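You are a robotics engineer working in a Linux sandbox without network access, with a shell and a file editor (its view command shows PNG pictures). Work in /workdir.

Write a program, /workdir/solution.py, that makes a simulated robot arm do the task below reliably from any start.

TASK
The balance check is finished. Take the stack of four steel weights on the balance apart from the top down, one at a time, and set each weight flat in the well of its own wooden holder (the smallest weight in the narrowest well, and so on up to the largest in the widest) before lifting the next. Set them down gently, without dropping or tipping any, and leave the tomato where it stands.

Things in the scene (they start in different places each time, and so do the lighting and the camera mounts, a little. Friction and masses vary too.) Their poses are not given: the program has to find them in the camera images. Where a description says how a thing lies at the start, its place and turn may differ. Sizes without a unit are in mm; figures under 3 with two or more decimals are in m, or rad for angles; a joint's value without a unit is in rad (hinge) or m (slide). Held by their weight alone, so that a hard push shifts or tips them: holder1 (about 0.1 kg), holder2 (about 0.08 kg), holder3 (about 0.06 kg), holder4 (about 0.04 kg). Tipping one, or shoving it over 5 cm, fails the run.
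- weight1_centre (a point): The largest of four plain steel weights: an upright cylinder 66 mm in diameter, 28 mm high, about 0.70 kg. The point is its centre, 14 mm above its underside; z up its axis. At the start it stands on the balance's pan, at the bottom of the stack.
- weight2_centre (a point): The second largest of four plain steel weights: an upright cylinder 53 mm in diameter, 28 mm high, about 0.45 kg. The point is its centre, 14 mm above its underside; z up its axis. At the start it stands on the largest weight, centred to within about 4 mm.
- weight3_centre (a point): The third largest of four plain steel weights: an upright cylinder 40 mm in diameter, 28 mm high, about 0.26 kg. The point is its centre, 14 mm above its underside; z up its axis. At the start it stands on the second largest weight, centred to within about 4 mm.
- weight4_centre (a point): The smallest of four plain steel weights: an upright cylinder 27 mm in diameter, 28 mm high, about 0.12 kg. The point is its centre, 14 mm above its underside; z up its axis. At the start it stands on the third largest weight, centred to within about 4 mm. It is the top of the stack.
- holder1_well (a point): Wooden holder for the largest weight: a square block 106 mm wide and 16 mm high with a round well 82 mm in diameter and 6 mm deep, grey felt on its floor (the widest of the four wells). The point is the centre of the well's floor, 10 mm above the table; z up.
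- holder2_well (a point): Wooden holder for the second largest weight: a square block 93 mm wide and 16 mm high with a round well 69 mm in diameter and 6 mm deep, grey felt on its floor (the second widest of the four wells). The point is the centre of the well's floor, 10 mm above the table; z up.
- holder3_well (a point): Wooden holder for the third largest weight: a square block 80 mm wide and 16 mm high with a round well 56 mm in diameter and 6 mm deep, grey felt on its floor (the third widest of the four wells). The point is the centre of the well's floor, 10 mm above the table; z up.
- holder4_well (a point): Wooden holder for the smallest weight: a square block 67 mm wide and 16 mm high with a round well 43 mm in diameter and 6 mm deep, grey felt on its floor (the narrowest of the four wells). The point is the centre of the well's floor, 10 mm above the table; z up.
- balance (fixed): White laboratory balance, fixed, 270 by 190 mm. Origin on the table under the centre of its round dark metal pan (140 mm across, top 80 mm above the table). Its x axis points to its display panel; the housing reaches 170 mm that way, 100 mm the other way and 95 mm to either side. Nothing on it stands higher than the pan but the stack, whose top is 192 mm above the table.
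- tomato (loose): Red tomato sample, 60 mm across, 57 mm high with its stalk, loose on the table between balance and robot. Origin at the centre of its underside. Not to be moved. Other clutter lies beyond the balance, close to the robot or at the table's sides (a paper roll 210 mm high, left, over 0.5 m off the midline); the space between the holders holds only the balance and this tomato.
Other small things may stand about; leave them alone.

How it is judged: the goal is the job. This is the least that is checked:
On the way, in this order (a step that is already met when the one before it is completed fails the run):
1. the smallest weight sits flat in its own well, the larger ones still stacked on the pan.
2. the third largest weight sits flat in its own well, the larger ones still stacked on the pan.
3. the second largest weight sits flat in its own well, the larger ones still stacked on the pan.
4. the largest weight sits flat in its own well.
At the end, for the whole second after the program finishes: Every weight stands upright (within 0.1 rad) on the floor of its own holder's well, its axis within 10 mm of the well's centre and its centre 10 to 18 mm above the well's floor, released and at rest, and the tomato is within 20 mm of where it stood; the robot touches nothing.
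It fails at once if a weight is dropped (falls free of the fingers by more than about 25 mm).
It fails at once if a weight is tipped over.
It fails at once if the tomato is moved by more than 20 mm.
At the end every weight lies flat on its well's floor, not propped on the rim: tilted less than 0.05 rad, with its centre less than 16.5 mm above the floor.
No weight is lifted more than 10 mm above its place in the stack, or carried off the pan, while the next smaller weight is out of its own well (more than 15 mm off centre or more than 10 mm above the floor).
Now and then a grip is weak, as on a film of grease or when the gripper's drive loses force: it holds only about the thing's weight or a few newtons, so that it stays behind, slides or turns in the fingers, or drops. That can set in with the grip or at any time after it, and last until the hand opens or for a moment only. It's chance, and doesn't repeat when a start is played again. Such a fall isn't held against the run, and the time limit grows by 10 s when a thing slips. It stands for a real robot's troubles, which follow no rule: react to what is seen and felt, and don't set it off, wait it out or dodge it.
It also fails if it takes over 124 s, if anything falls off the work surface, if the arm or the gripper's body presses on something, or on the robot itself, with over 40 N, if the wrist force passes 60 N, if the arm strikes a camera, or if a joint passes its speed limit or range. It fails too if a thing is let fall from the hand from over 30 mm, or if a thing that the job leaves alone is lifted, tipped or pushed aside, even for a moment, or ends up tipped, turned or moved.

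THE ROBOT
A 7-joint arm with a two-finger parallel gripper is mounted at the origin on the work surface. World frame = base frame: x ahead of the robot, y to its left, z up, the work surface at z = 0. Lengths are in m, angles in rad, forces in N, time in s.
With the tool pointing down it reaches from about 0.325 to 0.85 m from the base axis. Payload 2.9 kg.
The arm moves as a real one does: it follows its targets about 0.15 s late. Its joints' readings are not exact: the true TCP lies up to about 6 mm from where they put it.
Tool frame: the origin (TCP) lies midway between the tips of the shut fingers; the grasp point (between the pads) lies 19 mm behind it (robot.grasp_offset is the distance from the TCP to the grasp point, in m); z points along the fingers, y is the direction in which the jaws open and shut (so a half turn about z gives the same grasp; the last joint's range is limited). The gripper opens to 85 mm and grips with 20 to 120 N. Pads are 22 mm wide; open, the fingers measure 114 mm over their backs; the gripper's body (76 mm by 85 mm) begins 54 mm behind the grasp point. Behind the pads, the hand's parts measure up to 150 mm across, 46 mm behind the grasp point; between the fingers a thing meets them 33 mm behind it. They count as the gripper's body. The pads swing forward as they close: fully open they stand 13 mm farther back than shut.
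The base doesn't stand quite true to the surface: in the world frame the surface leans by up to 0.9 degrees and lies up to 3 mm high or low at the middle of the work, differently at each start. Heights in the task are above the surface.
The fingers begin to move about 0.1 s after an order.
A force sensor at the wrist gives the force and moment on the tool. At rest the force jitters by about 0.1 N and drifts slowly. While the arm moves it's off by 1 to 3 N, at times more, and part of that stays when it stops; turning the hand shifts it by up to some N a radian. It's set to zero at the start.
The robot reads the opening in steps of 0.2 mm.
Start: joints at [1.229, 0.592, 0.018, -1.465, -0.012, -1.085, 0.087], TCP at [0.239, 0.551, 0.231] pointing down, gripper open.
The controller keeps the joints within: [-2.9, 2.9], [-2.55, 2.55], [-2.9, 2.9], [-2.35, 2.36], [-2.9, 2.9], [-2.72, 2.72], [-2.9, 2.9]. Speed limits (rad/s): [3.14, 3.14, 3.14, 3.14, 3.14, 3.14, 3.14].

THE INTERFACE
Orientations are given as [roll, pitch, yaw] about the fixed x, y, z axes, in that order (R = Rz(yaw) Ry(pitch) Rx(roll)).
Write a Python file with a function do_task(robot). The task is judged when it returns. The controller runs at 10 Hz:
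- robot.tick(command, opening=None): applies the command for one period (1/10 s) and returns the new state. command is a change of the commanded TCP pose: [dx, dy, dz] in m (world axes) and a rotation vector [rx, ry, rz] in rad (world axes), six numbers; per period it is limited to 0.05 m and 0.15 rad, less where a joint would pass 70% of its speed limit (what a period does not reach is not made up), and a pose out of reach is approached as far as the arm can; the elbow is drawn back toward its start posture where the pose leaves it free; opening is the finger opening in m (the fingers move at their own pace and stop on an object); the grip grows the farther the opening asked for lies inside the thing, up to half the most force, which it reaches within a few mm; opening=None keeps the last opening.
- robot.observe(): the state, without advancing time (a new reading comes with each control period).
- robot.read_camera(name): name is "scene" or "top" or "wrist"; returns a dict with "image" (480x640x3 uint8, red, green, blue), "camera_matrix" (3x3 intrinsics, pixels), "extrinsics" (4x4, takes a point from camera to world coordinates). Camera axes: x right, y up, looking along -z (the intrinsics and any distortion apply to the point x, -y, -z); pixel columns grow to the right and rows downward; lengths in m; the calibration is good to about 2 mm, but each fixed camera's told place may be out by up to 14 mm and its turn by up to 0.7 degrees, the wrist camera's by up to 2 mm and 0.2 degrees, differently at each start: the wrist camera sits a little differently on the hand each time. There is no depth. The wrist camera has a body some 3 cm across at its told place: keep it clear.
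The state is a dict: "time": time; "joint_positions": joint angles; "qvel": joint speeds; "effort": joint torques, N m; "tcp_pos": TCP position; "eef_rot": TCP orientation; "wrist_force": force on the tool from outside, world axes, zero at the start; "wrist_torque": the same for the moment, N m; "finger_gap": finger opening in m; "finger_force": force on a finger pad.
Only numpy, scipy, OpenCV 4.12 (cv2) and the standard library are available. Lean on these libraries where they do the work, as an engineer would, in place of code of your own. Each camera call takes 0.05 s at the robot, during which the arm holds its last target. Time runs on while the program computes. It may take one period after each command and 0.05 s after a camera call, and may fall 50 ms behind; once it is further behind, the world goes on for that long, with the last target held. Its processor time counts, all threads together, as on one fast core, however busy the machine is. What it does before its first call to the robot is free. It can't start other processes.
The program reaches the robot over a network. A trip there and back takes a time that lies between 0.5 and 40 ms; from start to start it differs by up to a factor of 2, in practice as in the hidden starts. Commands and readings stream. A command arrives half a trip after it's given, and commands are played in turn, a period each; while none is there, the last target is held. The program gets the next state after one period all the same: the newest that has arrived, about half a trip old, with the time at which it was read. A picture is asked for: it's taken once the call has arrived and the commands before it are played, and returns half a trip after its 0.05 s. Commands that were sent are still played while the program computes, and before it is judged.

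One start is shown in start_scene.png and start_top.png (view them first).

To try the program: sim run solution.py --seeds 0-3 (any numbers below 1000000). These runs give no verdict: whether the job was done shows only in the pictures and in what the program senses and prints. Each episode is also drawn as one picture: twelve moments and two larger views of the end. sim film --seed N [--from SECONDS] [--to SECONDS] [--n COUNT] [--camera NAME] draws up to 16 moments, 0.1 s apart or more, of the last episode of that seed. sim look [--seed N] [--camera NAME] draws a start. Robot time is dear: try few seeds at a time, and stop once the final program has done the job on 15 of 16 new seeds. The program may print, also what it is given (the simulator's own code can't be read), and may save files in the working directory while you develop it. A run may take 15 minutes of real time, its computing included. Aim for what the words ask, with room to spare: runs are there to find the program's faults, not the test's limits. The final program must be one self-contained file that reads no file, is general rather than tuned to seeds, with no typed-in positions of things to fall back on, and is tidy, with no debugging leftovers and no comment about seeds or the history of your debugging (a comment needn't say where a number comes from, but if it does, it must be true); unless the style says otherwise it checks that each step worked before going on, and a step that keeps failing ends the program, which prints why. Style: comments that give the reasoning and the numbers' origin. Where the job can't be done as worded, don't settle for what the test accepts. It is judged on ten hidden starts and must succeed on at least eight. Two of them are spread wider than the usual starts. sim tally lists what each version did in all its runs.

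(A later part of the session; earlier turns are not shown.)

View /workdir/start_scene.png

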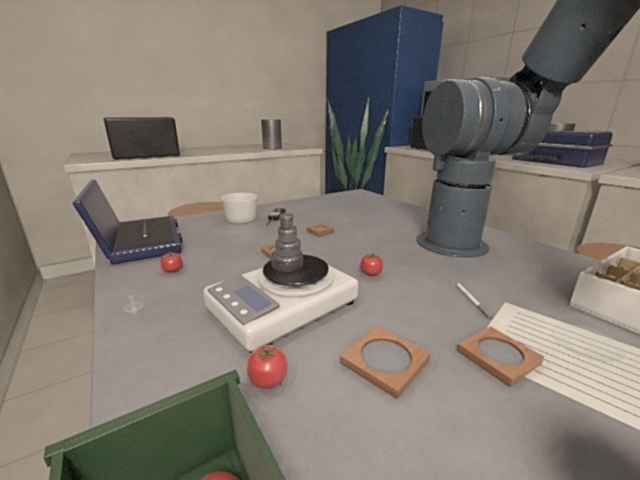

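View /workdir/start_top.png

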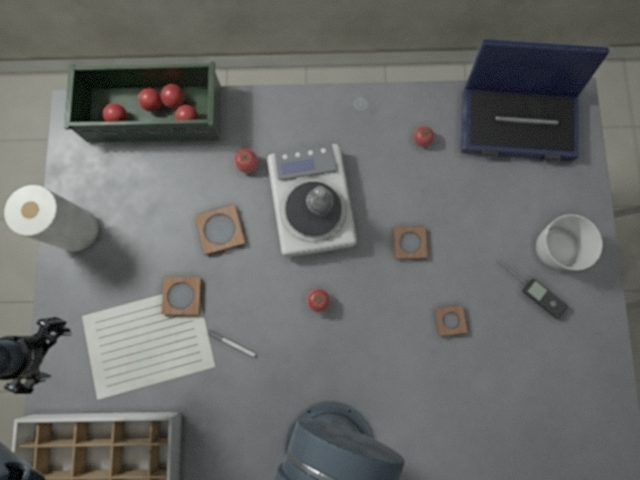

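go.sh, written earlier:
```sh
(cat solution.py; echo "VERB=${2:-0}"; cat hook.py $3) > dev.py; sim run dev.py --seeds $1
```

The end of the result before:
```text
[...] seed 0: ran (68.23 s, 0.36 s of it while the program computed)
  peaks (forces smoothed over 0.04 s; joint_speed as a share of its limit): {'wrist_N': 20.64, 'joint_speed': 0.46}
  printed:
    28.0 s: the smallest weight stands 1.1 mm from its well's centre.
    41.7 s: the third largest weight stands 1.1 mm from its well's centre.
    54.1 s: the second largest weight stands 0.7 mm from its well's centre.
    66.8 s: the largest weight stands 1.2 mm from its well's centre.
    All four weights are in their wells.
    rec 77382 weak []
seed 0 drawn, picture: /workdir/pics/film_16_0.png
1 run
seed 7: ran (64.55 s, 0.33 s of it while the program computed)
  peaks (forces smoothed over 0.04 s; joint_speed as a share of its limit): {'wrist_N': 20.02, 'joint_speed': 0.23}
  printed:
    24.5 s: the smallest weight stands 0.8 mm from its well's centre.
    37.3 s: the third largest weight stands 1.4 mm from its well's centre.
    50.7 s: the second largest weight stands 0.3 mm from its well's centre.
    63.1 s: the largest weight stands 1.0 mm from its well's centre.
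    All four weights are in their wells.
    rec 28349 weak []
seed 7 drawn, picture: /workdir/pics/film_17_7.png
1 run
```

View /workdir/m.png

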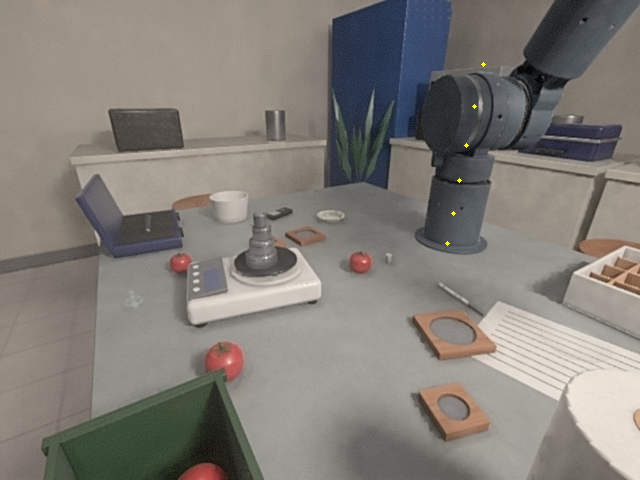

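```bash
cd /workdir; sed -i 's/^WRIST_LENGTH = 0.45/WRIST_LENGTH = 0.38/' solution.py; cat > inj.py <<'E'
_carry=Job.carry;_tick=_Rec.tick;_S={'n':None,'done':False}
def carry(self,*a,**k):
    if self.placed==DROPK and not _S['done']: _S['n']=DROPN;_S['done']=True
    return _carry(self,*a,**k)
def tick(s,c,o=None):
    if _S['n'] is not None:
        _S['n']-=1
        if _S['n']==0: o=DIAMETER[DROPK]+.004
        if _S['n']==-2: o=DIAMETER[DROPK]-.01;_S['n']=None
    return _tick(s,c,o)
Job.carry=carry;_Rec.tick=tick
E
sh go.sh 8 "0;DROPK=0;DROPN=6" inj.py; sh go.sh 9 "0;DROPK=1;DROPN=7" inj.py; sh go.sh 10 "0;DROPK=3;DROPN=8" inj.py
```

```text
seed 8: ran (53.88 s, 7.77 s of it while the program computed)
  peaks (forces smoothed over 0.04 s; joint_speed as a share of its limit): {'wrist_N': 5.54, 'joint_speed': 0.38}
  printed:
    21.8 s: the smallest weight slipped out of the fingers.
    Stopped: the smallest weight is not to be found within reach, neither upright nor on its side.
    rec 35347 weak []
seed 8 drawn, picture: /workdir/pics/film_18_8.png
1 run
seed 9: ran (102.02 s, 9.3 s of it while the program computed)
  peaks (forces smoothed over 0.04 s; joint_speed as a share of its limit): {'wrist_N': 28.1, 'joint_speed': 0.3}
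  printed:
    25.5 s: the smallest weight stands 1.1 mm from its well's centre.
    32.1 s: the third largest weight slipped out of the fingers.
    46.4 s: the third largest weight stands 68.4 mm from its well's centre.
    59.6 s: the third largest weight stands 4.3 mm from its well's centre.
    Stopped: the second largest weight is not to be found within reach, neither upright nor on its side.
    rec 36282 weak []
seed 9 drawn, picture: /workdir/pics/film_19_9.png
1 run
seed 10: ran (94.12 s, 4.92 s of it while the program computed)
  peaks (forces smoothed over 0.04 s; joint_speed as a share of its limit): {'wrist_N': 17.15, 'joint_speed': 0.31}
  printed:
    23.6 s: the smallest weight stands 1.1 mm from its well's centre.
    36.1 s: the third largest weight stands 0.9 mm from its well's centre.
    48.6 s: the second largest weight stands 1.5 mm from its well's centre.
    53.9 s: the largest weight was held too weakly.
    57.7 s: the largest weight stands 402.4 mm from its well's centre.
    63.3 s: the largest weight slipped out of the fingers.
    Stopped: the largest weight is not to be found within reach, neither upright nor on its side.
    rec 31515 weak [53.5]
seed 10 drawn, picture: /workdir/pics/film_20_10.png
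1 run
```

```bash
cd /workdir; cat > sa.py <<'E'
import pickle,sys,numpy as np,cv2
L,S,C=pickle.load(open(f'd/r_{sys.argv[1]}.pkl','rb'))
I=[i for i,s in enumerate(S) if s[1]['time']>float(sys.argv[2])][:int(sys.argv[3])]
im=[cv2.putText(S[i][2]['image'][...,::-1].copy(),'%s %.1f'%(i,S[i][1]['time']),(5,25),0,.8,(0,255,255),2) for i in I]
while len(im)%3: im.append(im[0]*0)
cv2.imwrite(sys.argv[4],np.vstack([np.hstack(im[i:i+3]) for i in range(0,len(im),3)]))
E
python3 sa.py 35347 21.8 9 m1.png; python3 sa.py 36282 32 12 m2.png; python3 sa.py 31515 63 9 m3.png
```

View /workdir/m1.png

View /workdir/m2.png

View /workdir/m3.png

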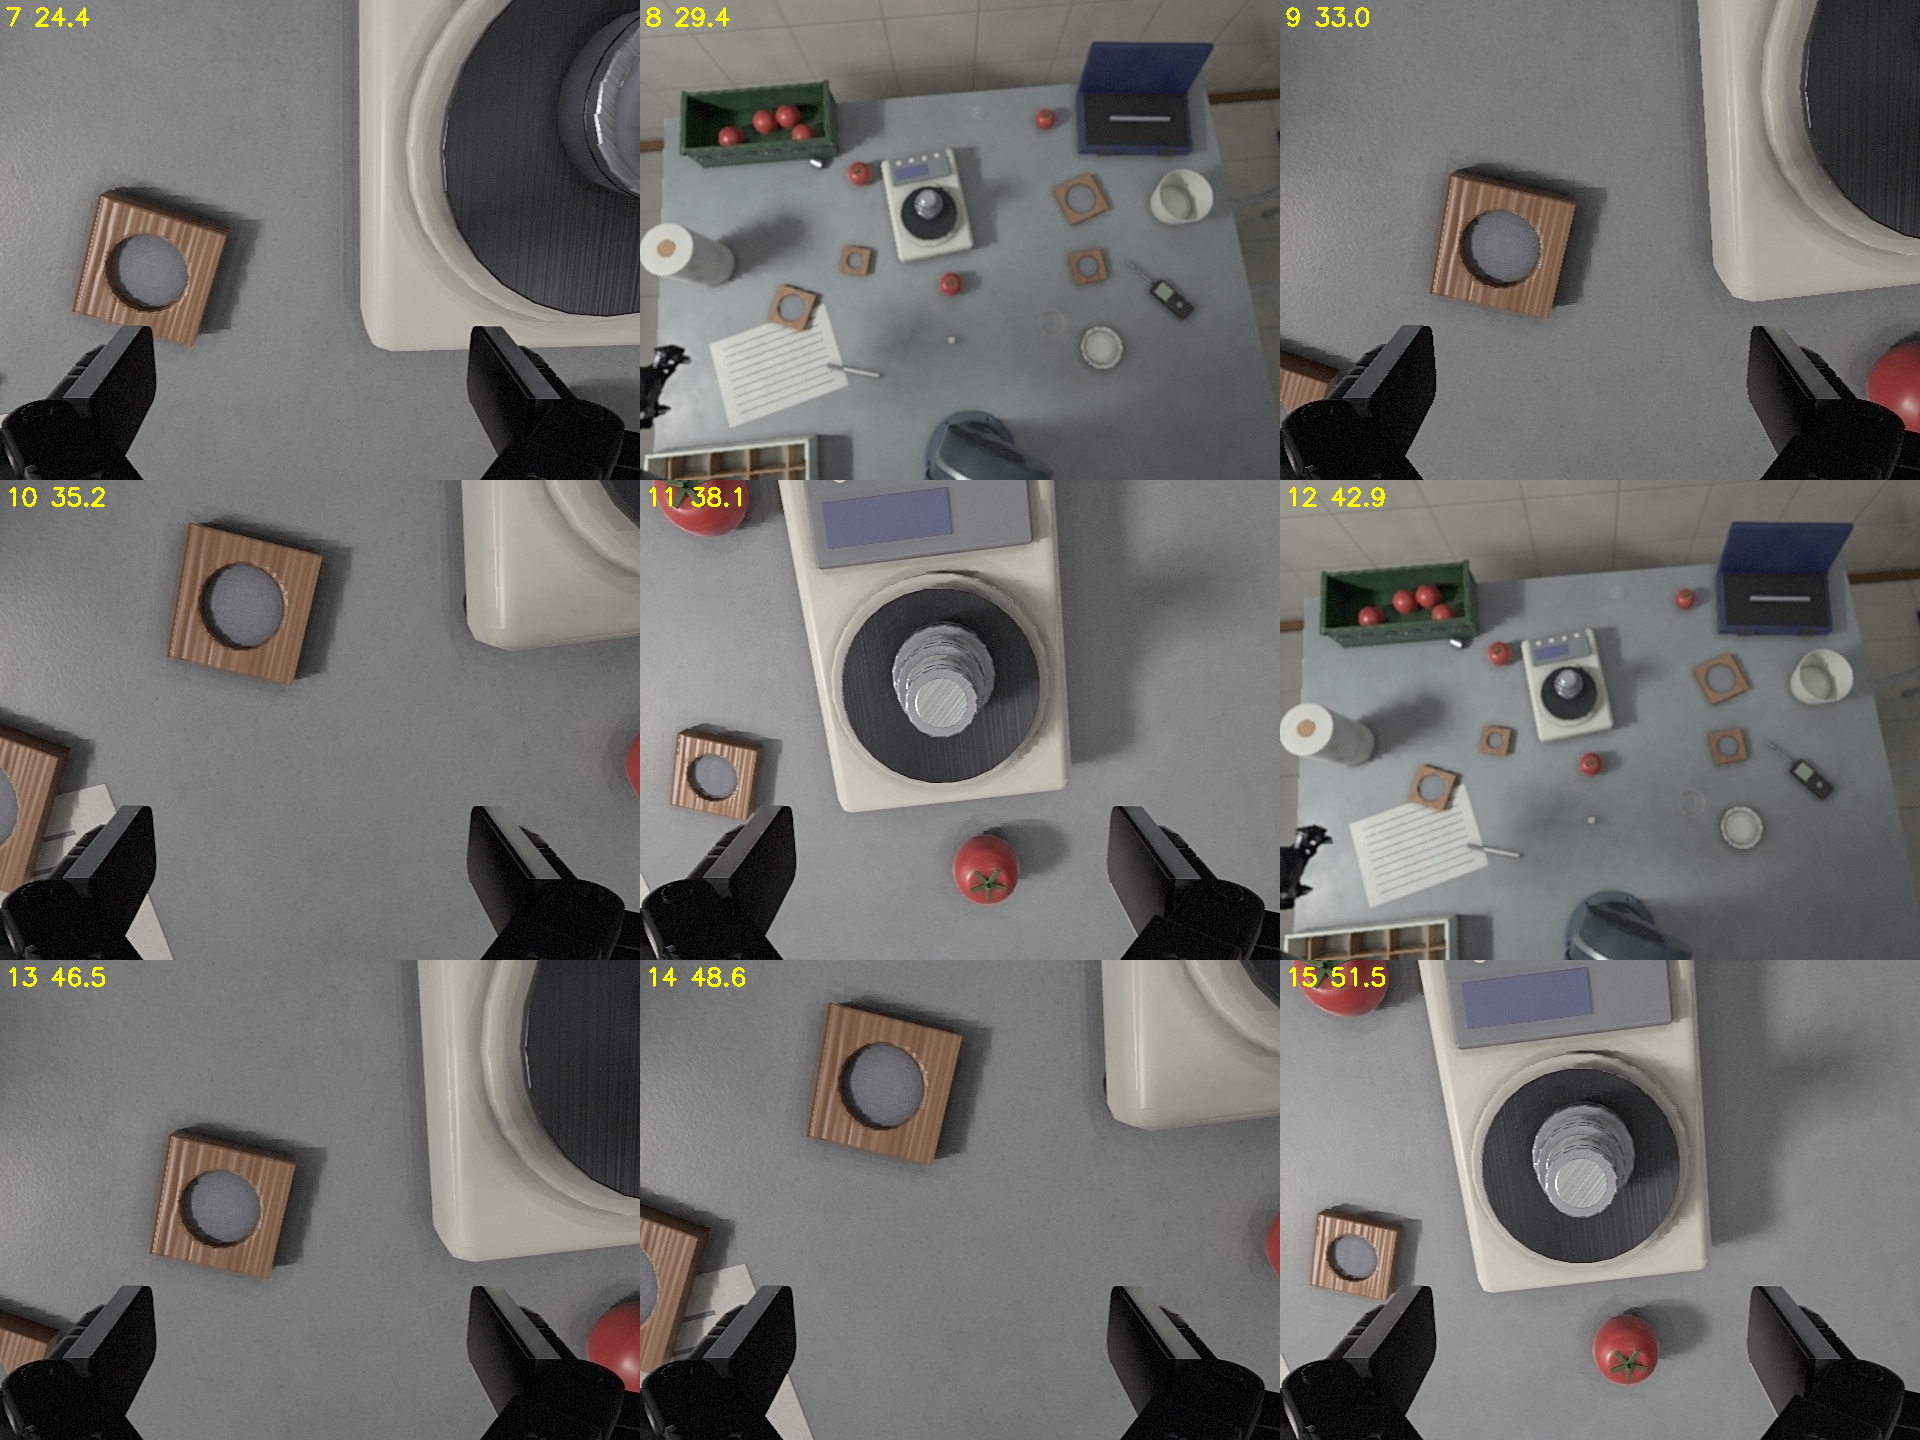

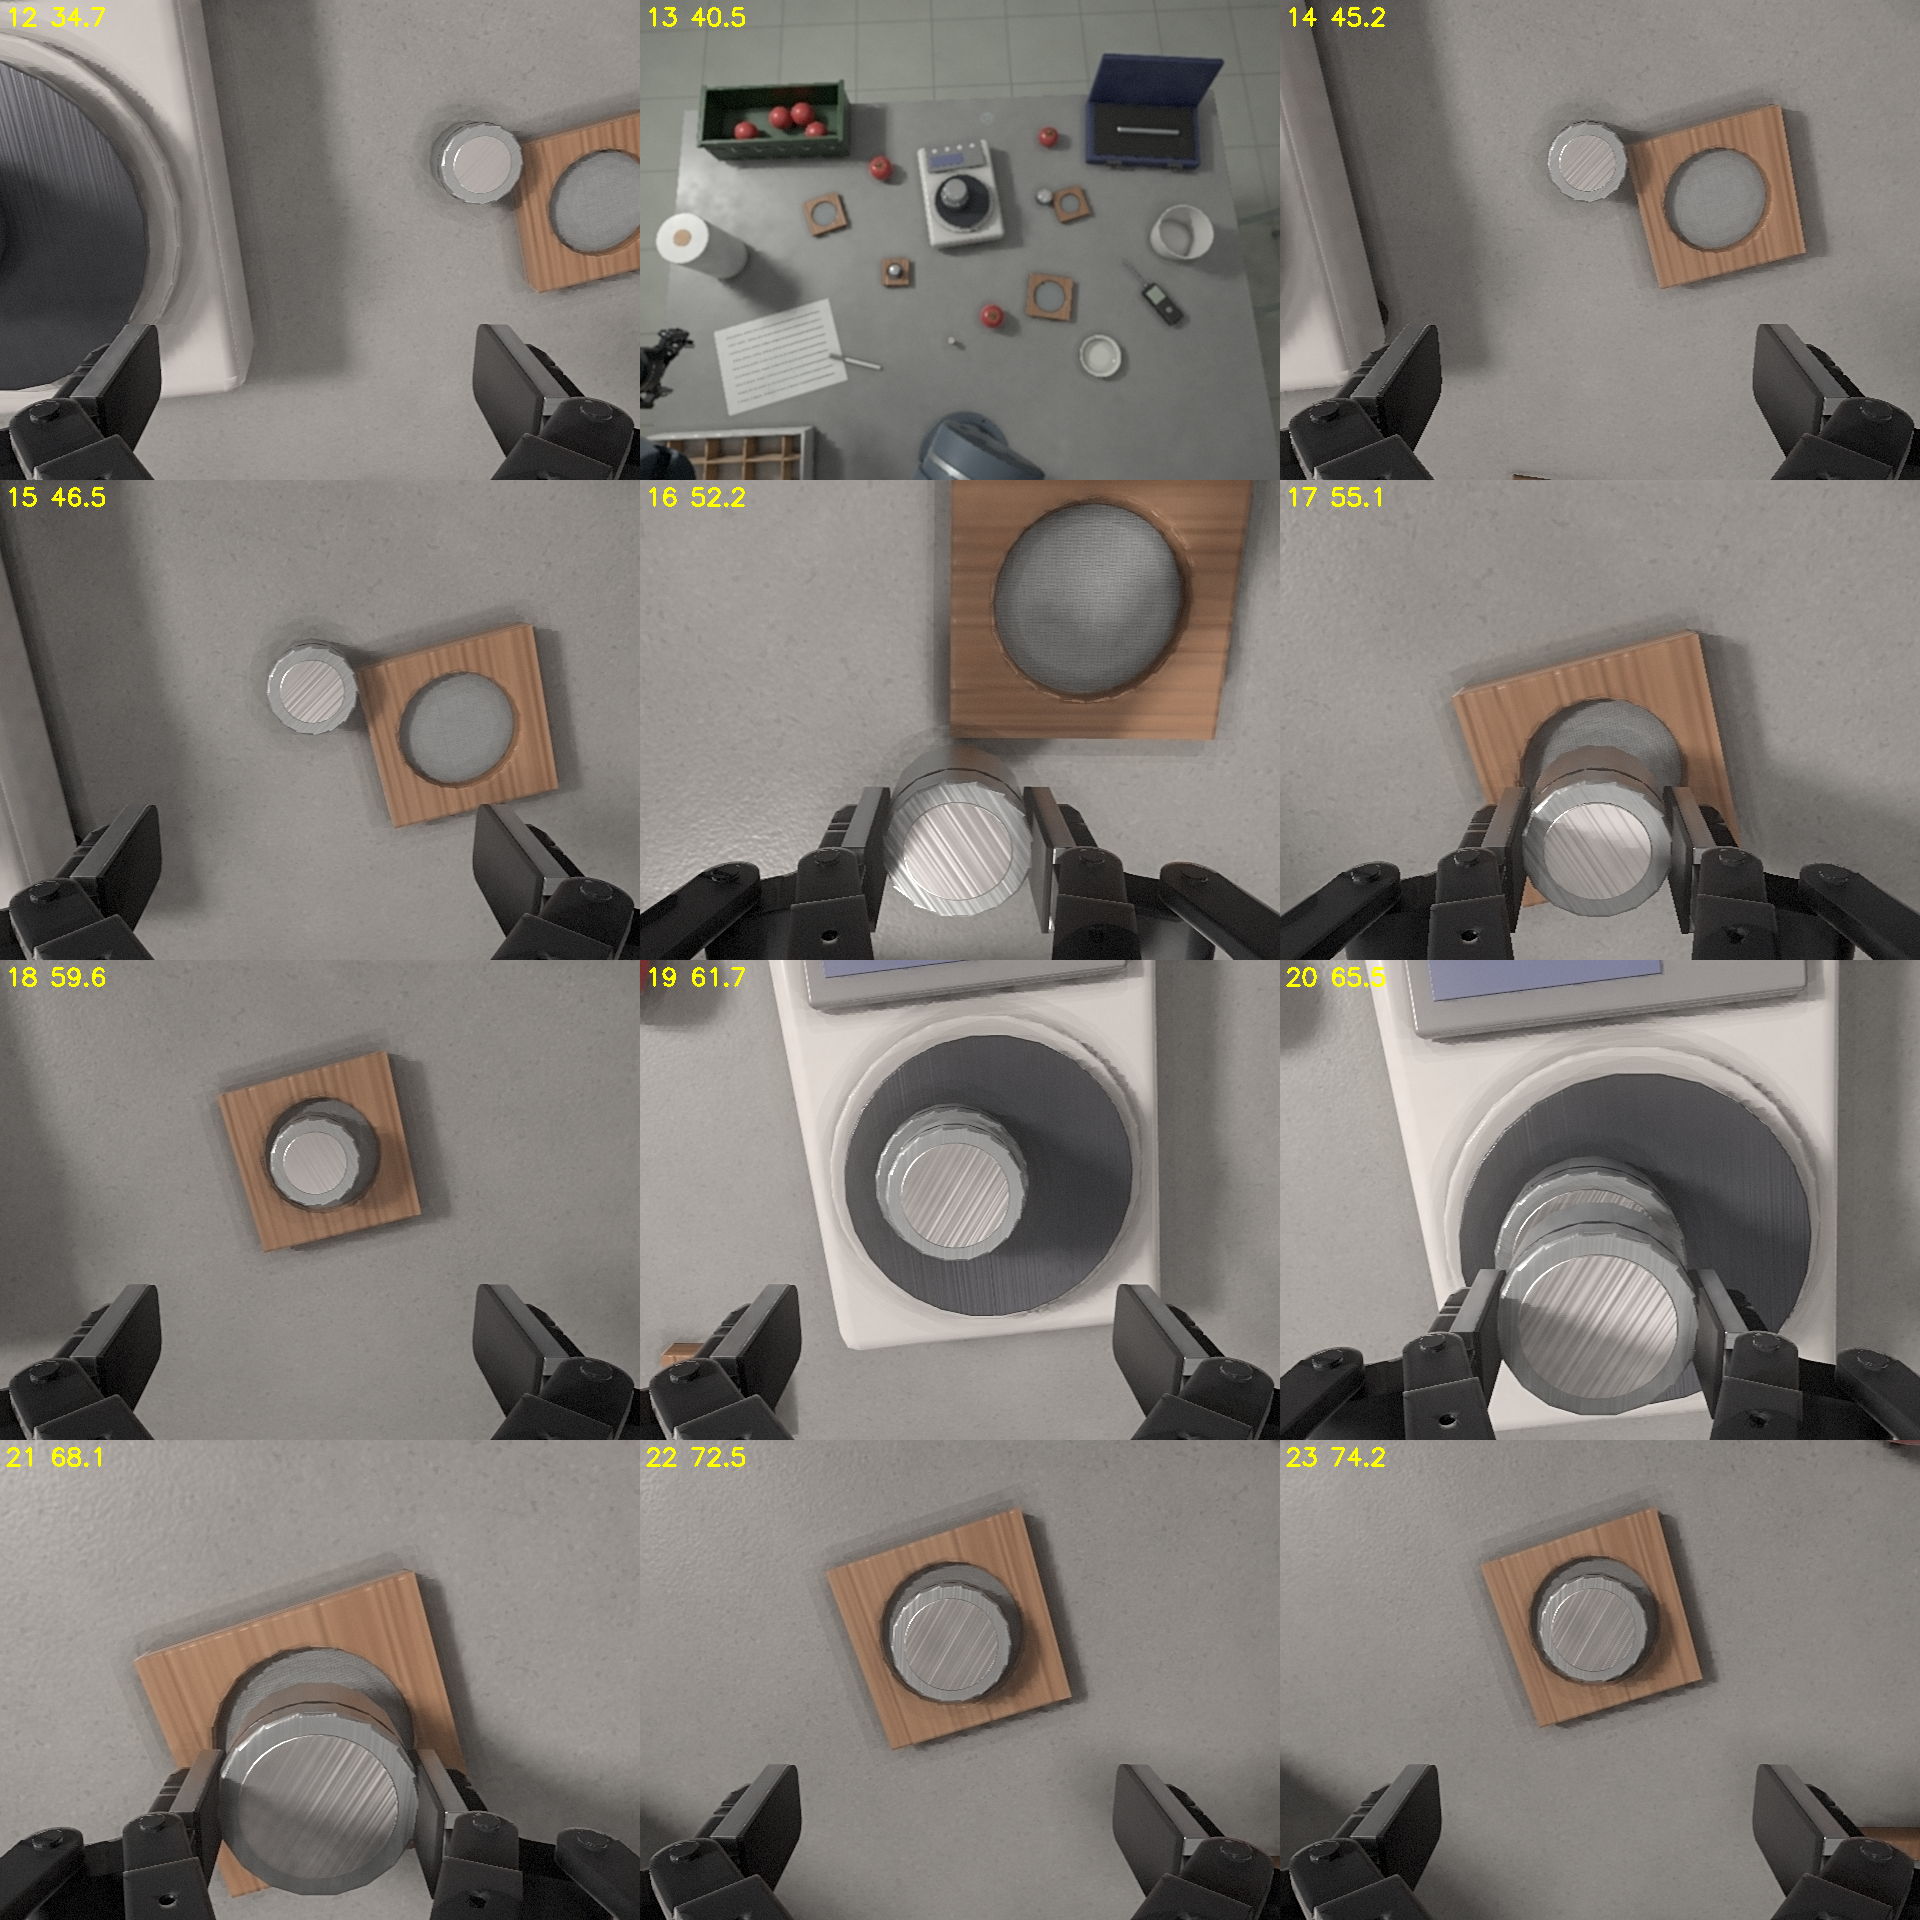

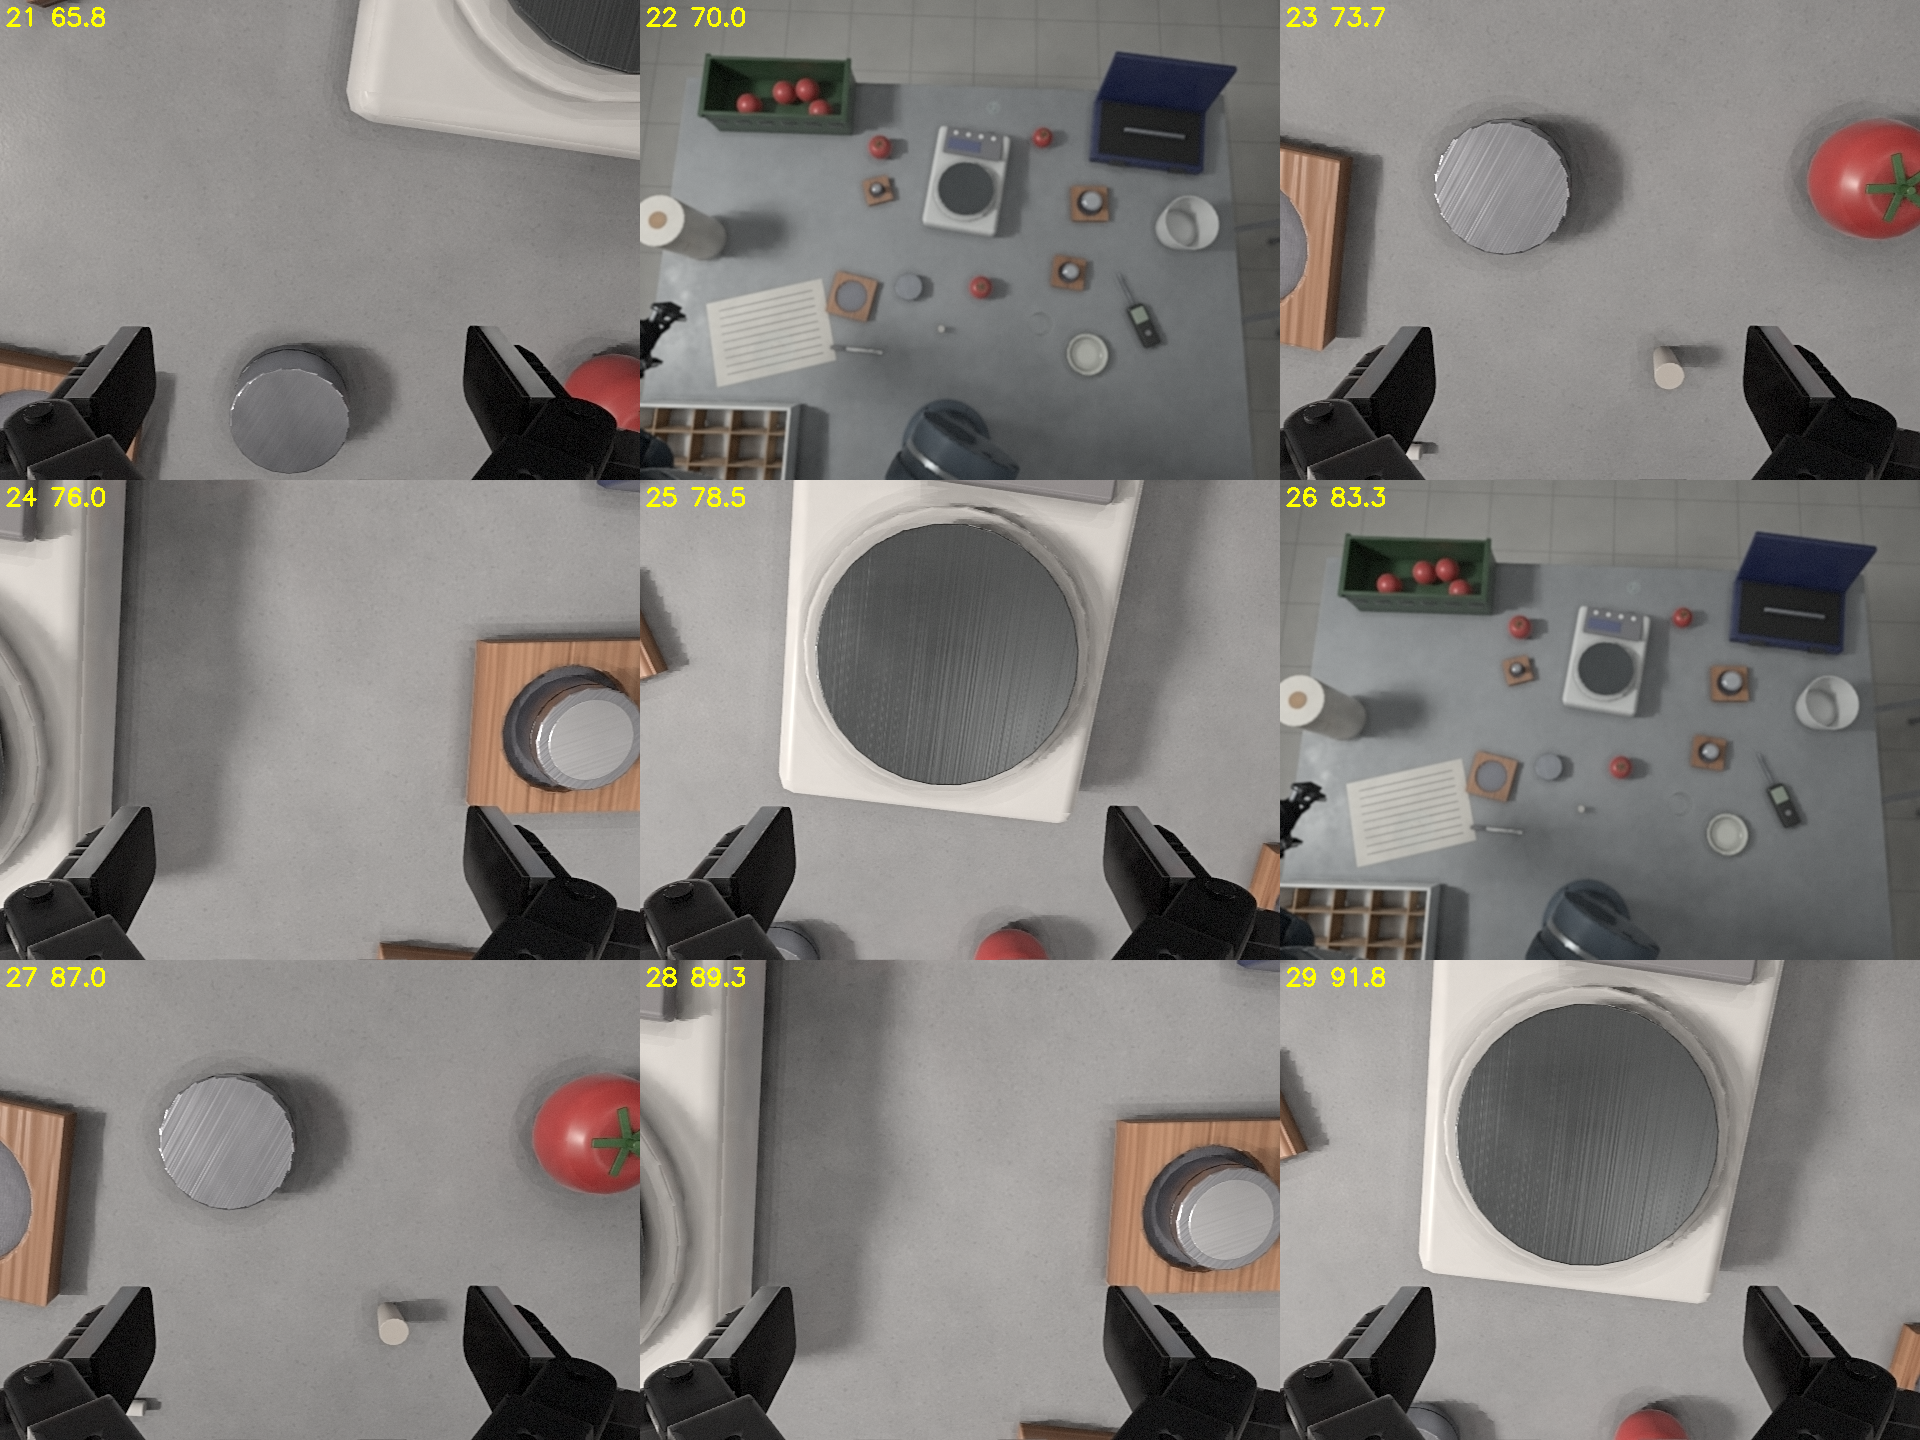

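```bash
cd /workdir; python3 - <<'E'
from ed import *
span("    # Each circle must be there","def measure_lying",'''    rim, disc = (circle_support(view, top, radius) for radius in circles)
    global DBG; DBG=(score.max(),rim,disc,(top[2]-guess[2])*100)
    return top if rim > 0.42 and abs(top[2] - guess[2]) < 0.012 else None


''')
rep("def measure_weight",'''def circle_support(view, centre, radius):
    """How well edges run along a level circle: 1 at best, near 0 on plain or streaky ground.

    Neighbouring radii count too, as a thin line has its slopes on either side.
    """
    radial = directions(90)
    radii = radius + np.linspace(-0.0006, 0.0006, 7)
    points = centre + at_height(radii[:, None, None] * radial, 0.0)
    return view.alignment(points, at_height(turn(radial, np.pi / 2), 0.0)).mean(axis=1).max()


def measure_weight''')
save()
E
cat > t6.py <<'E'
import solution
from solution import *
import pickle,glob,time
np.set_printoptions(precision=2,suppress=True,linewidth=150)
P=[];N=[]
for f in sorted(glob.glob('d/r_*')):
    if '13837' in f: continue
    L,S,C=pickle.load(open(f,'rb'))
    for j,(n,i,a,kw,o) in enumerate(C):
        if n=='measure_weight':
            v=View(S[i][2]);k=a[0]
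            t=measure_weight(v,*a[:3]);(N if o is None else P).append((int(f[4:-4]),i,k,*solution.DBG,a[2],*(a[1] if t is None else t)))
P=np.array(P);N=np.array(N)
print(len(P));print(P[np.argsort(P[:,4])][:6]);print(P[np.argsort(P[:,5])][:6]);N=N[abs(N[:,6])<1.2];print(N[np.argsort(N[:,4])][-32:])
E
python3 t6.py
```

```text
144
[[77382.      19.       3.       0.5      0.57     0.87     0.25     0.01     0.38     0.3      0.06]
 [36282.       6.       0.       0.49     0.59     0.56     0.29     0.07     0.63     0.       0.19]
 [21659.      19.       3.       0.56     0.6      0.7     -0.03     0.01     0.61     0.2      0.06]
 [82551.       9.       1.       0.71     0.6      0.93     0.08     0.07     0.61     0.03     0.16]
 [77382.      15.       2.       0.61     0.61     0.89     0.2      0.01     0.39    -0.24     0.06]
 [35347.       5.       0.       0.64     0.61     0.78     0.02     0.07     0.6      0.05     0.19]]
[[36282.       6.       0.       0.49     0.59     0.56     0.29     0.07     0.63     0.       0.19]
 [36282.      14.       1.       0.6      0.85     0.57    -0.38     0.08     0.65    -0.23     0.03]
 [36282.       9.       0.       0.63     0.78     0.58    -0.6      0.04     0.46     0.16     0.03]
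 [36282.      16.       1.       0.56     0.72     0.63    -0.04     0.01     0.64    -0.23     0.04]
 [36282.      10.       1.       0.63     0.72     0.65    -0.01     0.07     0.64     0.       0.16]
 [36282.      19.       2.       0.66     0.88     0.65     0.08     0.07     0.63     0.       0.13]]
[[36282.      31.       2.       0.25     0.36     0.21    -0.       0.08     0.64    -0.02     0.08]
 [36282.      31.       2.       0.23     0.37     0.15     0.29     0.08     0.64    -0.02     0.03]
 [36282.      27.       2.       0.26     0.38     0.2     -0.21     0.08     0.64    -0.02     0.1 ]
 [35347.      11.       0.       0.28     0.39     0.21     1.12     0.08     0.62     0.05     0.13]
 [36282.      31.       2.       0.26     0.39     0.21    -0.29     0.08     0.64    -0.02     0.1 ]
 [31515.      21.       3.       0.34     0.4      0.27    -0.19     0.08     0.5      0.1      0.08]
 [35347.      15.       0.       0.28     0.4      0.23     1.05     0.08     0.62     0.05     0.13]
 [36282.      27.       2.       0.31     0.45     0.23    -0.15     0.08     0.64     0.       0.13]
 [36282.      31.       2.       0.31     0.46     0.23    -0.17     0.08     0.64     0.       0.13]
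 [36282.       5.       0.       0.34     0.49     0.26     0.68     0.07     0.62     0.01     0.14]
 [36282.      12.       1.       0.41     0.51     0.34     0.01     0.08     0.65    -0.23     0.03]
 [35347.       7.       0.       0.49     0.53     0.35     0.73     0.08     0.53     0.22     0.11]
 [36282.      26.       2.       0.32     0.54     0.19    -0.1      0.08     0.64     0.01     0.13]
 [36282.       5.       0.       0.28     0.55     0.1      0.88     0.07     0.6      0.02     0.04]
 [36282.      30.       2.       0.32     0.57     0.21     0.15     0.08     0.64     0.01     0.13]
 [35347.       7.       0.       0.49     0.62     0.35    -0.08     0.08     0.54     0.22     0.13]
 [35347.       7.       0.       0.39     0.63     0.1      1.12     0.08     0.53     0.23     0.1 ]
 [31515.      23.       3.       0.35     0.71     0.02    -0.51     0.08     0.38     0.11     0.03]
 [35347.      14.       0.       0.47     0.71     0.14     0.77     0.08     0.5      0.24     0.09]
 [35347.      10.       0.       0.47     0.71     0.12     1.16     0.08     0.5      0.24     0.1 ]
 [31515.      27.       3.       0.35     0.73     0.05    -0.42     0.08     0.38     0.11     0.03]
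 [36282.       5.       0.       0.57     0.73     0.58     0.03     0.07     0.63     0.       0.19]
 [35347.      15.       0.       0.3      0.75     0.09    -0.76     0.08     0.6      0.05     0.18]
 [35347.      11.       0.       0.3      0.76     0.08    -0.8      0.08     0.6      0.05     0.18]
 [36282.      29.       2.       0.59     0.91     0.46    -0.43     0.08     0.62     0.35     0.03]
 [36282.      22.       2.       0.5      0.91     0.55     0.64     0.04     0.62     0.35     0.03]
 [36282.      23.       2.       0.62     0.91     0.55    -0.29     0.08     0.62     0.35     0.03]
 [36282.      25.       2.       0.56     0.91     0.46     0.53     0.08     0.62     0.35     0.03]
 [36282.      23.       2.       0.53     0.91     0.54     0.69     0.08     0.62     0.35     0.03]
 [36282.      29.       2.       0.55     0.91     0.47     0.55     0.08     0.62     0.35     0.03]
 [36282.      25.       2.       0.6      0.91     0.44    -0.45     0.08     0.62     0.35     0.03]
 [36282.      22.       2.       0.62     0.92     0.58    -0.3      0.04     0.62     0.35     0.03]]
```

```bash
cd /workdir; python3 - <<'E'
from ed import *
span("    rim, disc = (circle_support","def measure_lying",'''    # In the pictures tried, true rims scored over 0.55 and true discs over 0.4, while a
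    # plain underside scored about 0.05 for a disc. A lone rim must be a clear one.
    rim, disc = (circle_support(view, top, radius) for radius in circles)
    if abs(top[2] - guess[2]) < 0.012:
        if rim > 0.45 and disc > 0.3:
            return Pose(top, UPRIGHT)
        if rim > 0.6 and disc < 0.18:
            return Pose(top, UPSIDE_DOWN)
    return None


''')
span('''    """Centre of upright weight k's top''','    step = 0.0005','''    """Pose of weight k if its upper face lies within span of the guess, else None.

    A filter finds the place where edges run along the top's two circles; a fit then
    refines it and gets the height from the circles' size.
    """
''')
rep('"""Centre of weight k on its side and the bearing of its top end; or None.','"""Pose of weight k if it lies on its side within span of the guess, else None.')
rep('''    Its two flanks and the streaks of light between them run along the axis; its two
    ends and the dark band near the top run around it.''','''    Its two flanks and the streaks of light between them run along the axis; its two
    ends and the dark band run around it. The band tells the top end from the bottom.''')
span("    global DBG; DBG=[","# -------",'''    # In the pictures tried, lying weights scored over 0.7 and other things under 0.5.
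    return Pose(centre, ON_SIDE, bearing) if score > 0.6 else None


''')
rep("# ---------------------------------------------------------------- geometry",'''UPRIGHT, UPSIDE_DOWN, ON_SIDE = "upright", "upside down", "on its side"


@dataclass
class Pose:
    """How a weight rests."""
    point: np.ndarray  # centre of the upper face; on its side, the weight's centre
    lie: str
    bearing: float = 0.0  # on its side, the direction in which its top end points


@dataclass
class Holder:
    well: np.ndarray  # centre of the well's floor
    angle: float = 0.0  # the block's turn
    yaw: float = 0.0  # the hand's turn for work at this holder
    surveyed: bool = False  # measured from close by, and not disturbed since


# ---------------------------------------------------------------- geometry''')
i=s.rindex("@dataclass\nclass Holder") if False else None
rep('''@dataclass
class Holder:
    well: np.ndarray  # centre of the well's floor
    angle: float = 0.0  # the block's turn
    yaw: float = 0.0  # the hand's turn for work at this holder


''','')
span("def pointing_down","def wrap",'''def pointing_down(yaw, lean=0.0):
    """The hand's orientation; leaning back brings its camera to the upper side."""
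    return Rotation.from_euler("xyz", [np.pi, -lean, yaw])


''')
rep("leaning(yaw).apply","pointing_down(yaw, LEAN).apply")
rep("LEAN = np.radians(60)  # about the most at which the gripper's body stays above its tips\n",'''# To turn a fallen weight over, the hand grips it leaning a little forward and then leans
# back as far as it can while its body stays above its tips.
GRIP_LEAN, LEAN = np.radians([-15, 60])
''')
rep("holder.well, holder.angle = pose[:3], pose[3]","holder.well, holder.angle, holder.surveyed = pose[:3], pose[3], True")
span("    def recognise","    # -- handling",'''    def on_balance(self, view, k, span):
        """Weight k standing upright on the rest of the stack, or None."""
        pan = measure_pan(view, self.pan)
        if pan is None:
            return None
        self.pan = pan
        z = self.stack_top(k)
        pose = measure_weight(view, k, at_height(self.stack, z), span)
        if not pose or pose.lie != UPRIGHT:
            return None
        # The wide pan tells the height better than the narrow weight does.
        return Pose(at_height(view.on_plane(view.project(pose.point), z), z), UPRIGHT)

    def recognise(self, view, k, near, span):
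        """Weight k, however it rests within span of a point; or None."""
        if distance(near, self.stack) < 0.04:
            pose = self.on_balance(view, k, 0.04)
            if pose:
                return pose
        levels = self.supports(near, span)
        for measure, rise, reach in ((measure_weight, HEIGHT, span),
                                     (measure_lying_weight, DIAMETER[k] / 2, min(span, 0.035))):
            for level in levels:
                if measure is measure_lying_weight and level > self.pan[2]:
                    continue  # it would have rolled off the stack
                pose = measure(view, k, at_height(near, level + rise), reach)
                if pose and self.plausible(k, pose, pose.point[2] - rise):
                    return pose
        return None

    def plausible(self, k, pose, underside):
        """Whether something bears the find, and it is none of the other weights."""
        if pose.lie != UPRIGHT and k < 3 and distance(pose.point, self.stack) < DIAMETER[3] / 2:
            return False
        if any(distance(pose.point, self.holders[j].well) < WELL_RADIUS[j] for j in range(k)):
            return False
        return any(abs(underside - level) < 0.012 for level in self.supports(pose.point, 0.005))

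    def find_on_stack(self, k):
        """Weight k, which should now be the top of the stack."""
        for view in self.views_of(at_height(self.stack, self.stack_top(k)),
                                  self.holders[k].yaw, 0.05):
            # At first the stack's place is known only as the pan's, and that roughly.
            pose = self.on_balance(view, k, 0.03 if k else 0.08)
            if pose:
                self.stack = pose.point
                return pose
        return self.search(k, self.stack)

    def likely_places(self, near):
        """Where to seek a weight: where it was last, then wherever the table has changed."""
        yield near
        for _ in range(2):  # it may still have been rolling the first time
            self.travel(*self.parked)
            places = []
            for pixel in spot_changes(self.overview, self.arm.look("top")):
                rough = at_height(self.overview.on_plane(pixel, HOUSING_HEIGHT), 0.0)
                z = min(self.supports(rough, 0)[0], self.pan[2]) + HEIGHT / 2
                place = at_height(self.overview.on_plane(pixel, z), z)
                # The weights already placed, and their shadows, are no news.
                if within_reach(place) and all(distance(place, h.well) > half + 0.01 for h, half
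                                               in zip(self.holders, HOLDER_HALF[:self.placed])):
                    places.append(place)
            # The stack always looks changed, having lost this weight: try it last.
            yield from sorted(places[:3], key=lambda p: distance(p, self.pan) < PAN_RADIUS)

    def search(self, k, near):
        """Find weight k after a mishap. A second look, from above it, must agree."""
        for place in self.likely_places(near):
            pose = None
            for _ in range(3):
                spot = at_height(place, self.supports(place, 0.01)[0] + HEIGHT)
                yaw = self.clear_yaw(spot + 0.07 * UP, 3, self.holders[k].yaw)
                view = next(self.views_of(spot, yaw, 0.06 if pose else 0.11))
                earlier, pose = pose, self.recognise(view, k, place, 0.025 if pose else 0.12)
                if not pose or not within_reach(pose.point):
                    break
                if earlier and earlier.lie == pose.lie and distance(pose.point, place) < 0.005:
                    return pose
                place = pose.point
        raise Failure(f"the {NAMES[k]} weight is not to be found within reach")

''')
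rep("def grip(self, k, tips, yaw, summit):","def grip(self, k, tips, summit, yaw, lean=0.0):")
rep("        aim = pointing_down(yaw)\n","        aim = pointing_down(yaw, lean)\n")
rep("summit + 0.008 - tip","summit + 0.008 + 0.011 * abs(lean) - tip")
rep("self.grip(k, tips, yaw, top[2])","self.grip(k, tips, top[2], yaw)")
rep('''            top = measure_weight(view, k, self.arm.position + offset - slide * UP, 0.015)
            if top is not None:
                return top - self.arm.position''','''            pose = measure_weight(view, k, self.arm.position + offset - slide * UP, 0.015)
            if pose and pose.lie == UPRIGHT:
                return pose.point - self.arm.position''')
span("    def stand_up","        self.set_down(seat)\n        arm.held",'''    def quarter_turn(self, k, pose):
        """Take a toppled weight to its well and turn it there: from upside down onto its
        side, or from its side onto its base.

        The hand turns it by 75 degrees. Put down on its lower edge it settles the last
        15 by itself, since even the largest on its side topples only beyond 23.
        """
        arm, well = self.arm, self.holders[k].well
        if pose.lie == ON_SIDE:
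            centre, along, down = pose.point, HEIGHT / 2, DIAMETER[k] / 2
            # The last joint turns 2.9 rad either way from the arm's bearing. Where that
            # falls short, the closing jaws turn the weight the rest of the way.
            yaw = azimuth(centre) + np.clip(wrap(pose.bearing - azimuth(centre)), -2.7, 2.7)
        else:
            centre, along, down = pose.point - HEIGHT / 2 * UP, DIAMETER[k] / 2, HEIGHT / 2
            yaw = self.clear_yaw(centre, k)
        self.unwind(centre, yaw)
        # The tips go 4 mm below the centre, and 3 mm toward what will be the upper
        # side, so that they clear the well's rim both before and after the turn.
        tips = centre + at_height(turn([0.003, 0], yaw), -0.004)
        gripped = self.grip(k, tips, centre[2] + down, yaw, GRIP_LEAN)
        edge = centre + at_height(turn([-along, 0], yaw), -down) - gripped

        yaw = self.clear_lean(well)
        leaning = pointing_down(yaw, LEAN)
        seat = well + at_height(turn([down, 0], yaw), 0.0) - (leaning * arm.aim.inv()).apply(edge)
        self.unwind(centre, azimuth(centre))
        self.carry(seat + 0.10 * UP, np.hypot(along, down), pointing_down(azimuth(well)))
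        self.unwind(seat, yaw)
        arm.move(arm.target, aim=leaning, rate=0.6, settle=False)
        arm.move(seat + 0.018 * UP, speed=0.12)
''')
rep("def carry(self, goal, hang, aim, rate=1.0)","def carry(self, goal, hang, aim)");rep("speed=0.25, rate=rate)","speed=0.25)")
span("        point, bearing = self.find_on_stack(k)","            # The well leaves",'''        if not holder.surveyed:
            self.survey_holder(k)
        pose = self.find_on_stack(k)
        set_in_middle = False
        for _ in range(ATTEMPTS):
            set_down = level = False
            try:
                if pose.lie == UPRIGHT:
                    level = self.move_upright(k, pose.point)
                    set_down = True
                else:
                    self.quarter_turn(k, pose)
            except Mishap as mishap:
                self.report(k, mishap)
            near = self.arm.position
            self.release(k)
            self.straighten()
            pose = self.find_again(k, pose, near)
            off = distance(pose.point, holder.well)
            self.report(k, f"is {pose.lie}, {off * 1000:.1f} mm from its well's centre")
''')
rep("set_down and bearing is None and","set_down and pose.lie == UPRIGHT and")
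rep("    # -- handling",'''    def find_again(self, k, before, near):
        """Weight k after an attempt that ended near a point, well or badly."""
        holder = self.holders[k]
        if distance(near, holder.well) < 0.05:
            pose = self.recognise(self.survey_holder(k), k, holder.well, 0.04)
            if pose:
                return pose
        pose = self.search(k, near)
        if distance(pose.point, before.point) > 0.03:  # it fell, and may have struck a holder
            way = np.linspace(near, pose.point, 20)
            for other in self.holders[k:]:
                other.surveyed &= bool(distance(way, other.well).min() > 0.12)
        if not holder.surveyed:
            self.survey_holder(k)
            self.travel(pose.point + 0.07 * UP, self.arm.aim)
        return pose

    # -- handling''')
rep('''            if distance(goal, self.stack) < 0.13:
                goal[2] = max(goal[2], self.stack_top(self.placed) + 0.02)
''','')
rep('''        here = self.arm.target
        line = np.linspace(here, goal, 30)
        level = max(here[2], goal[2])''','''        here = self.arm.target
        if distance(goal, self.stack) < 0.11:  # half the hand plus half the stack
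            goal = at_height(goal, max(goal[2], self.stack_top(self.placed) + 0.02))
        line = np.linspace(here, goal, 30)
        level = max(here[2], goal[2])''')
save()
h=open('hook.py').read().replace("(o[0]*1e3,o[1],max(DBG)) if type(o) is tuple","(o.point*1e3,o.lie,o.bearing) if type(o) is Pose").replace("a,k,o))","a,k,o.point if type(o) is Pose else o))")
open('hook.py','w').write(h)
E
sh go.sh 9 "0;DROPK=1;DROPN=7" inj.py; sh go.sh 10 "0;DROPK=3;DROPN=8" inj.py;  sh go.sh 11 "0;DROPK=0;DROPN=8" inj.py
```

```text
seed 9: ran (87.7 s, 0.8 s of it while the program computed)
  peaks (forces smoothed over 0.04 s; joint_speed as a share of its limit): {'wrist_N': 22.37, 'joint_speed': 0.3}
  printed:
    24.0 s: the smallest weight is upright, 1.1 mm from its well's centre.
    30.6 s: the third largest weight slipped out of the fingers.
    37.5 s: the third largest weight is upright, 65.0 mm from its well's centre.
    42.8 s: the third largest weight was held too weakly.
    47.7 s: the third largest weight is upright, 64.6 mm from its well's centre.
    60.7 s: the third largest weight is upright, 1.7 mm from its well's centre.
    73.5 s: the second largest weight is upright, 1.8 mm from its well's centre.
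    86.3 s: the largest weight is upright, 1.3 mm from its well's centre.
    All four weights are in their wells.
    rec 36282 weak [42.4]
seed 9 drawn, picture: /workdir/pics/film_21_9.png
1 run
seed 10: stopped at 124.01 s: out of time (124.01 s, 2.03 s of it while the program computed)
  peaks (forces smoothed over 0.04 s; joint_speed as a share of its limit): {'wrist_N': 48.66, 'joint_speed': 0.4}
  printed:
    23.7 s: the smallest weight is upright, 1.2 mm from its well's centre.
    36.2 s: the third largest weight is upright, 1.0 mm from its well's centre.
    48.6 s: the second largest weight is upright, 1.4 mm from its well's centre.
    55.5 s: the largest weight slipped out of the fingers.
    67.5 s: the largest weight is upside down, 145.5 mm from its well's centre.
    95.4 s: the largest weight is upright, 6.0 mm from its well's centre.
    100.5 s: the largest weight was not between the fingers.
      103.7 measure_lying_weight 24 3 (array([354.6, 273.3,  45.5]), 'on its side', np.float64(2.8623399732707004))
    103.3 s: the largest weight is on its side, 16.9 mm from its well's centre.
    rec 31515 weak []
seed 10 drawn, picture: /workdir/pics/film_22_10.png
1 run
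seed 11: stopped at 124.01 s: out of time (124.01 s, 4.21 s of it while the program computed)
  peaks (forces smoothed over 0.04 s; joint_speed as a share of its limit): {'wrist_N': 19.27, 'joint_speed': 0.35}
  printed:
    18.5 s: the smallest weight slipped out of the fingers.
      32.0 measure_lying_weight 10 0 (array([554.4, 151.6,  19.1]), 'on its side', np.float64(3.0717794835100203))
      35.6 measure_lying_weight 12 0 (array([554. , 152.1,   9.1]), 'on its side', np.float64(-3.246312408709453))
      38.4 measure_lying_weight 13 0 (array([555.6, 153.8,  19.1]), 'on its side', np.float64(-3.2812189937493397))
    45.9 s: the smallest weight is upright, 100.1 mm from its well's centre.
      58.2 measure_lying_weight 19 0 (array([625.8, 225.1,  19.4]), 'on its side', np.float64(1.5707963267948968))
    57.8 s: the smallest weight is on its side, 4.1 mm from its well's centre.
    83.7 s: the smallest weight is upright, 2.8 mm from its well's centre.
    93.8 s: the smallest weight is upright, 1.1 mm from its well's centre.
    106.5 s: the third largest weight is upright, 0.4 mm from its well's centre.
    119.0 s: the second largest weight is upright, 1.6 mm from its well's centre.
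    rec 90002 weak []
seed 11 drawn, picture: /workdir/pics/film_23_11.png
1 run
```

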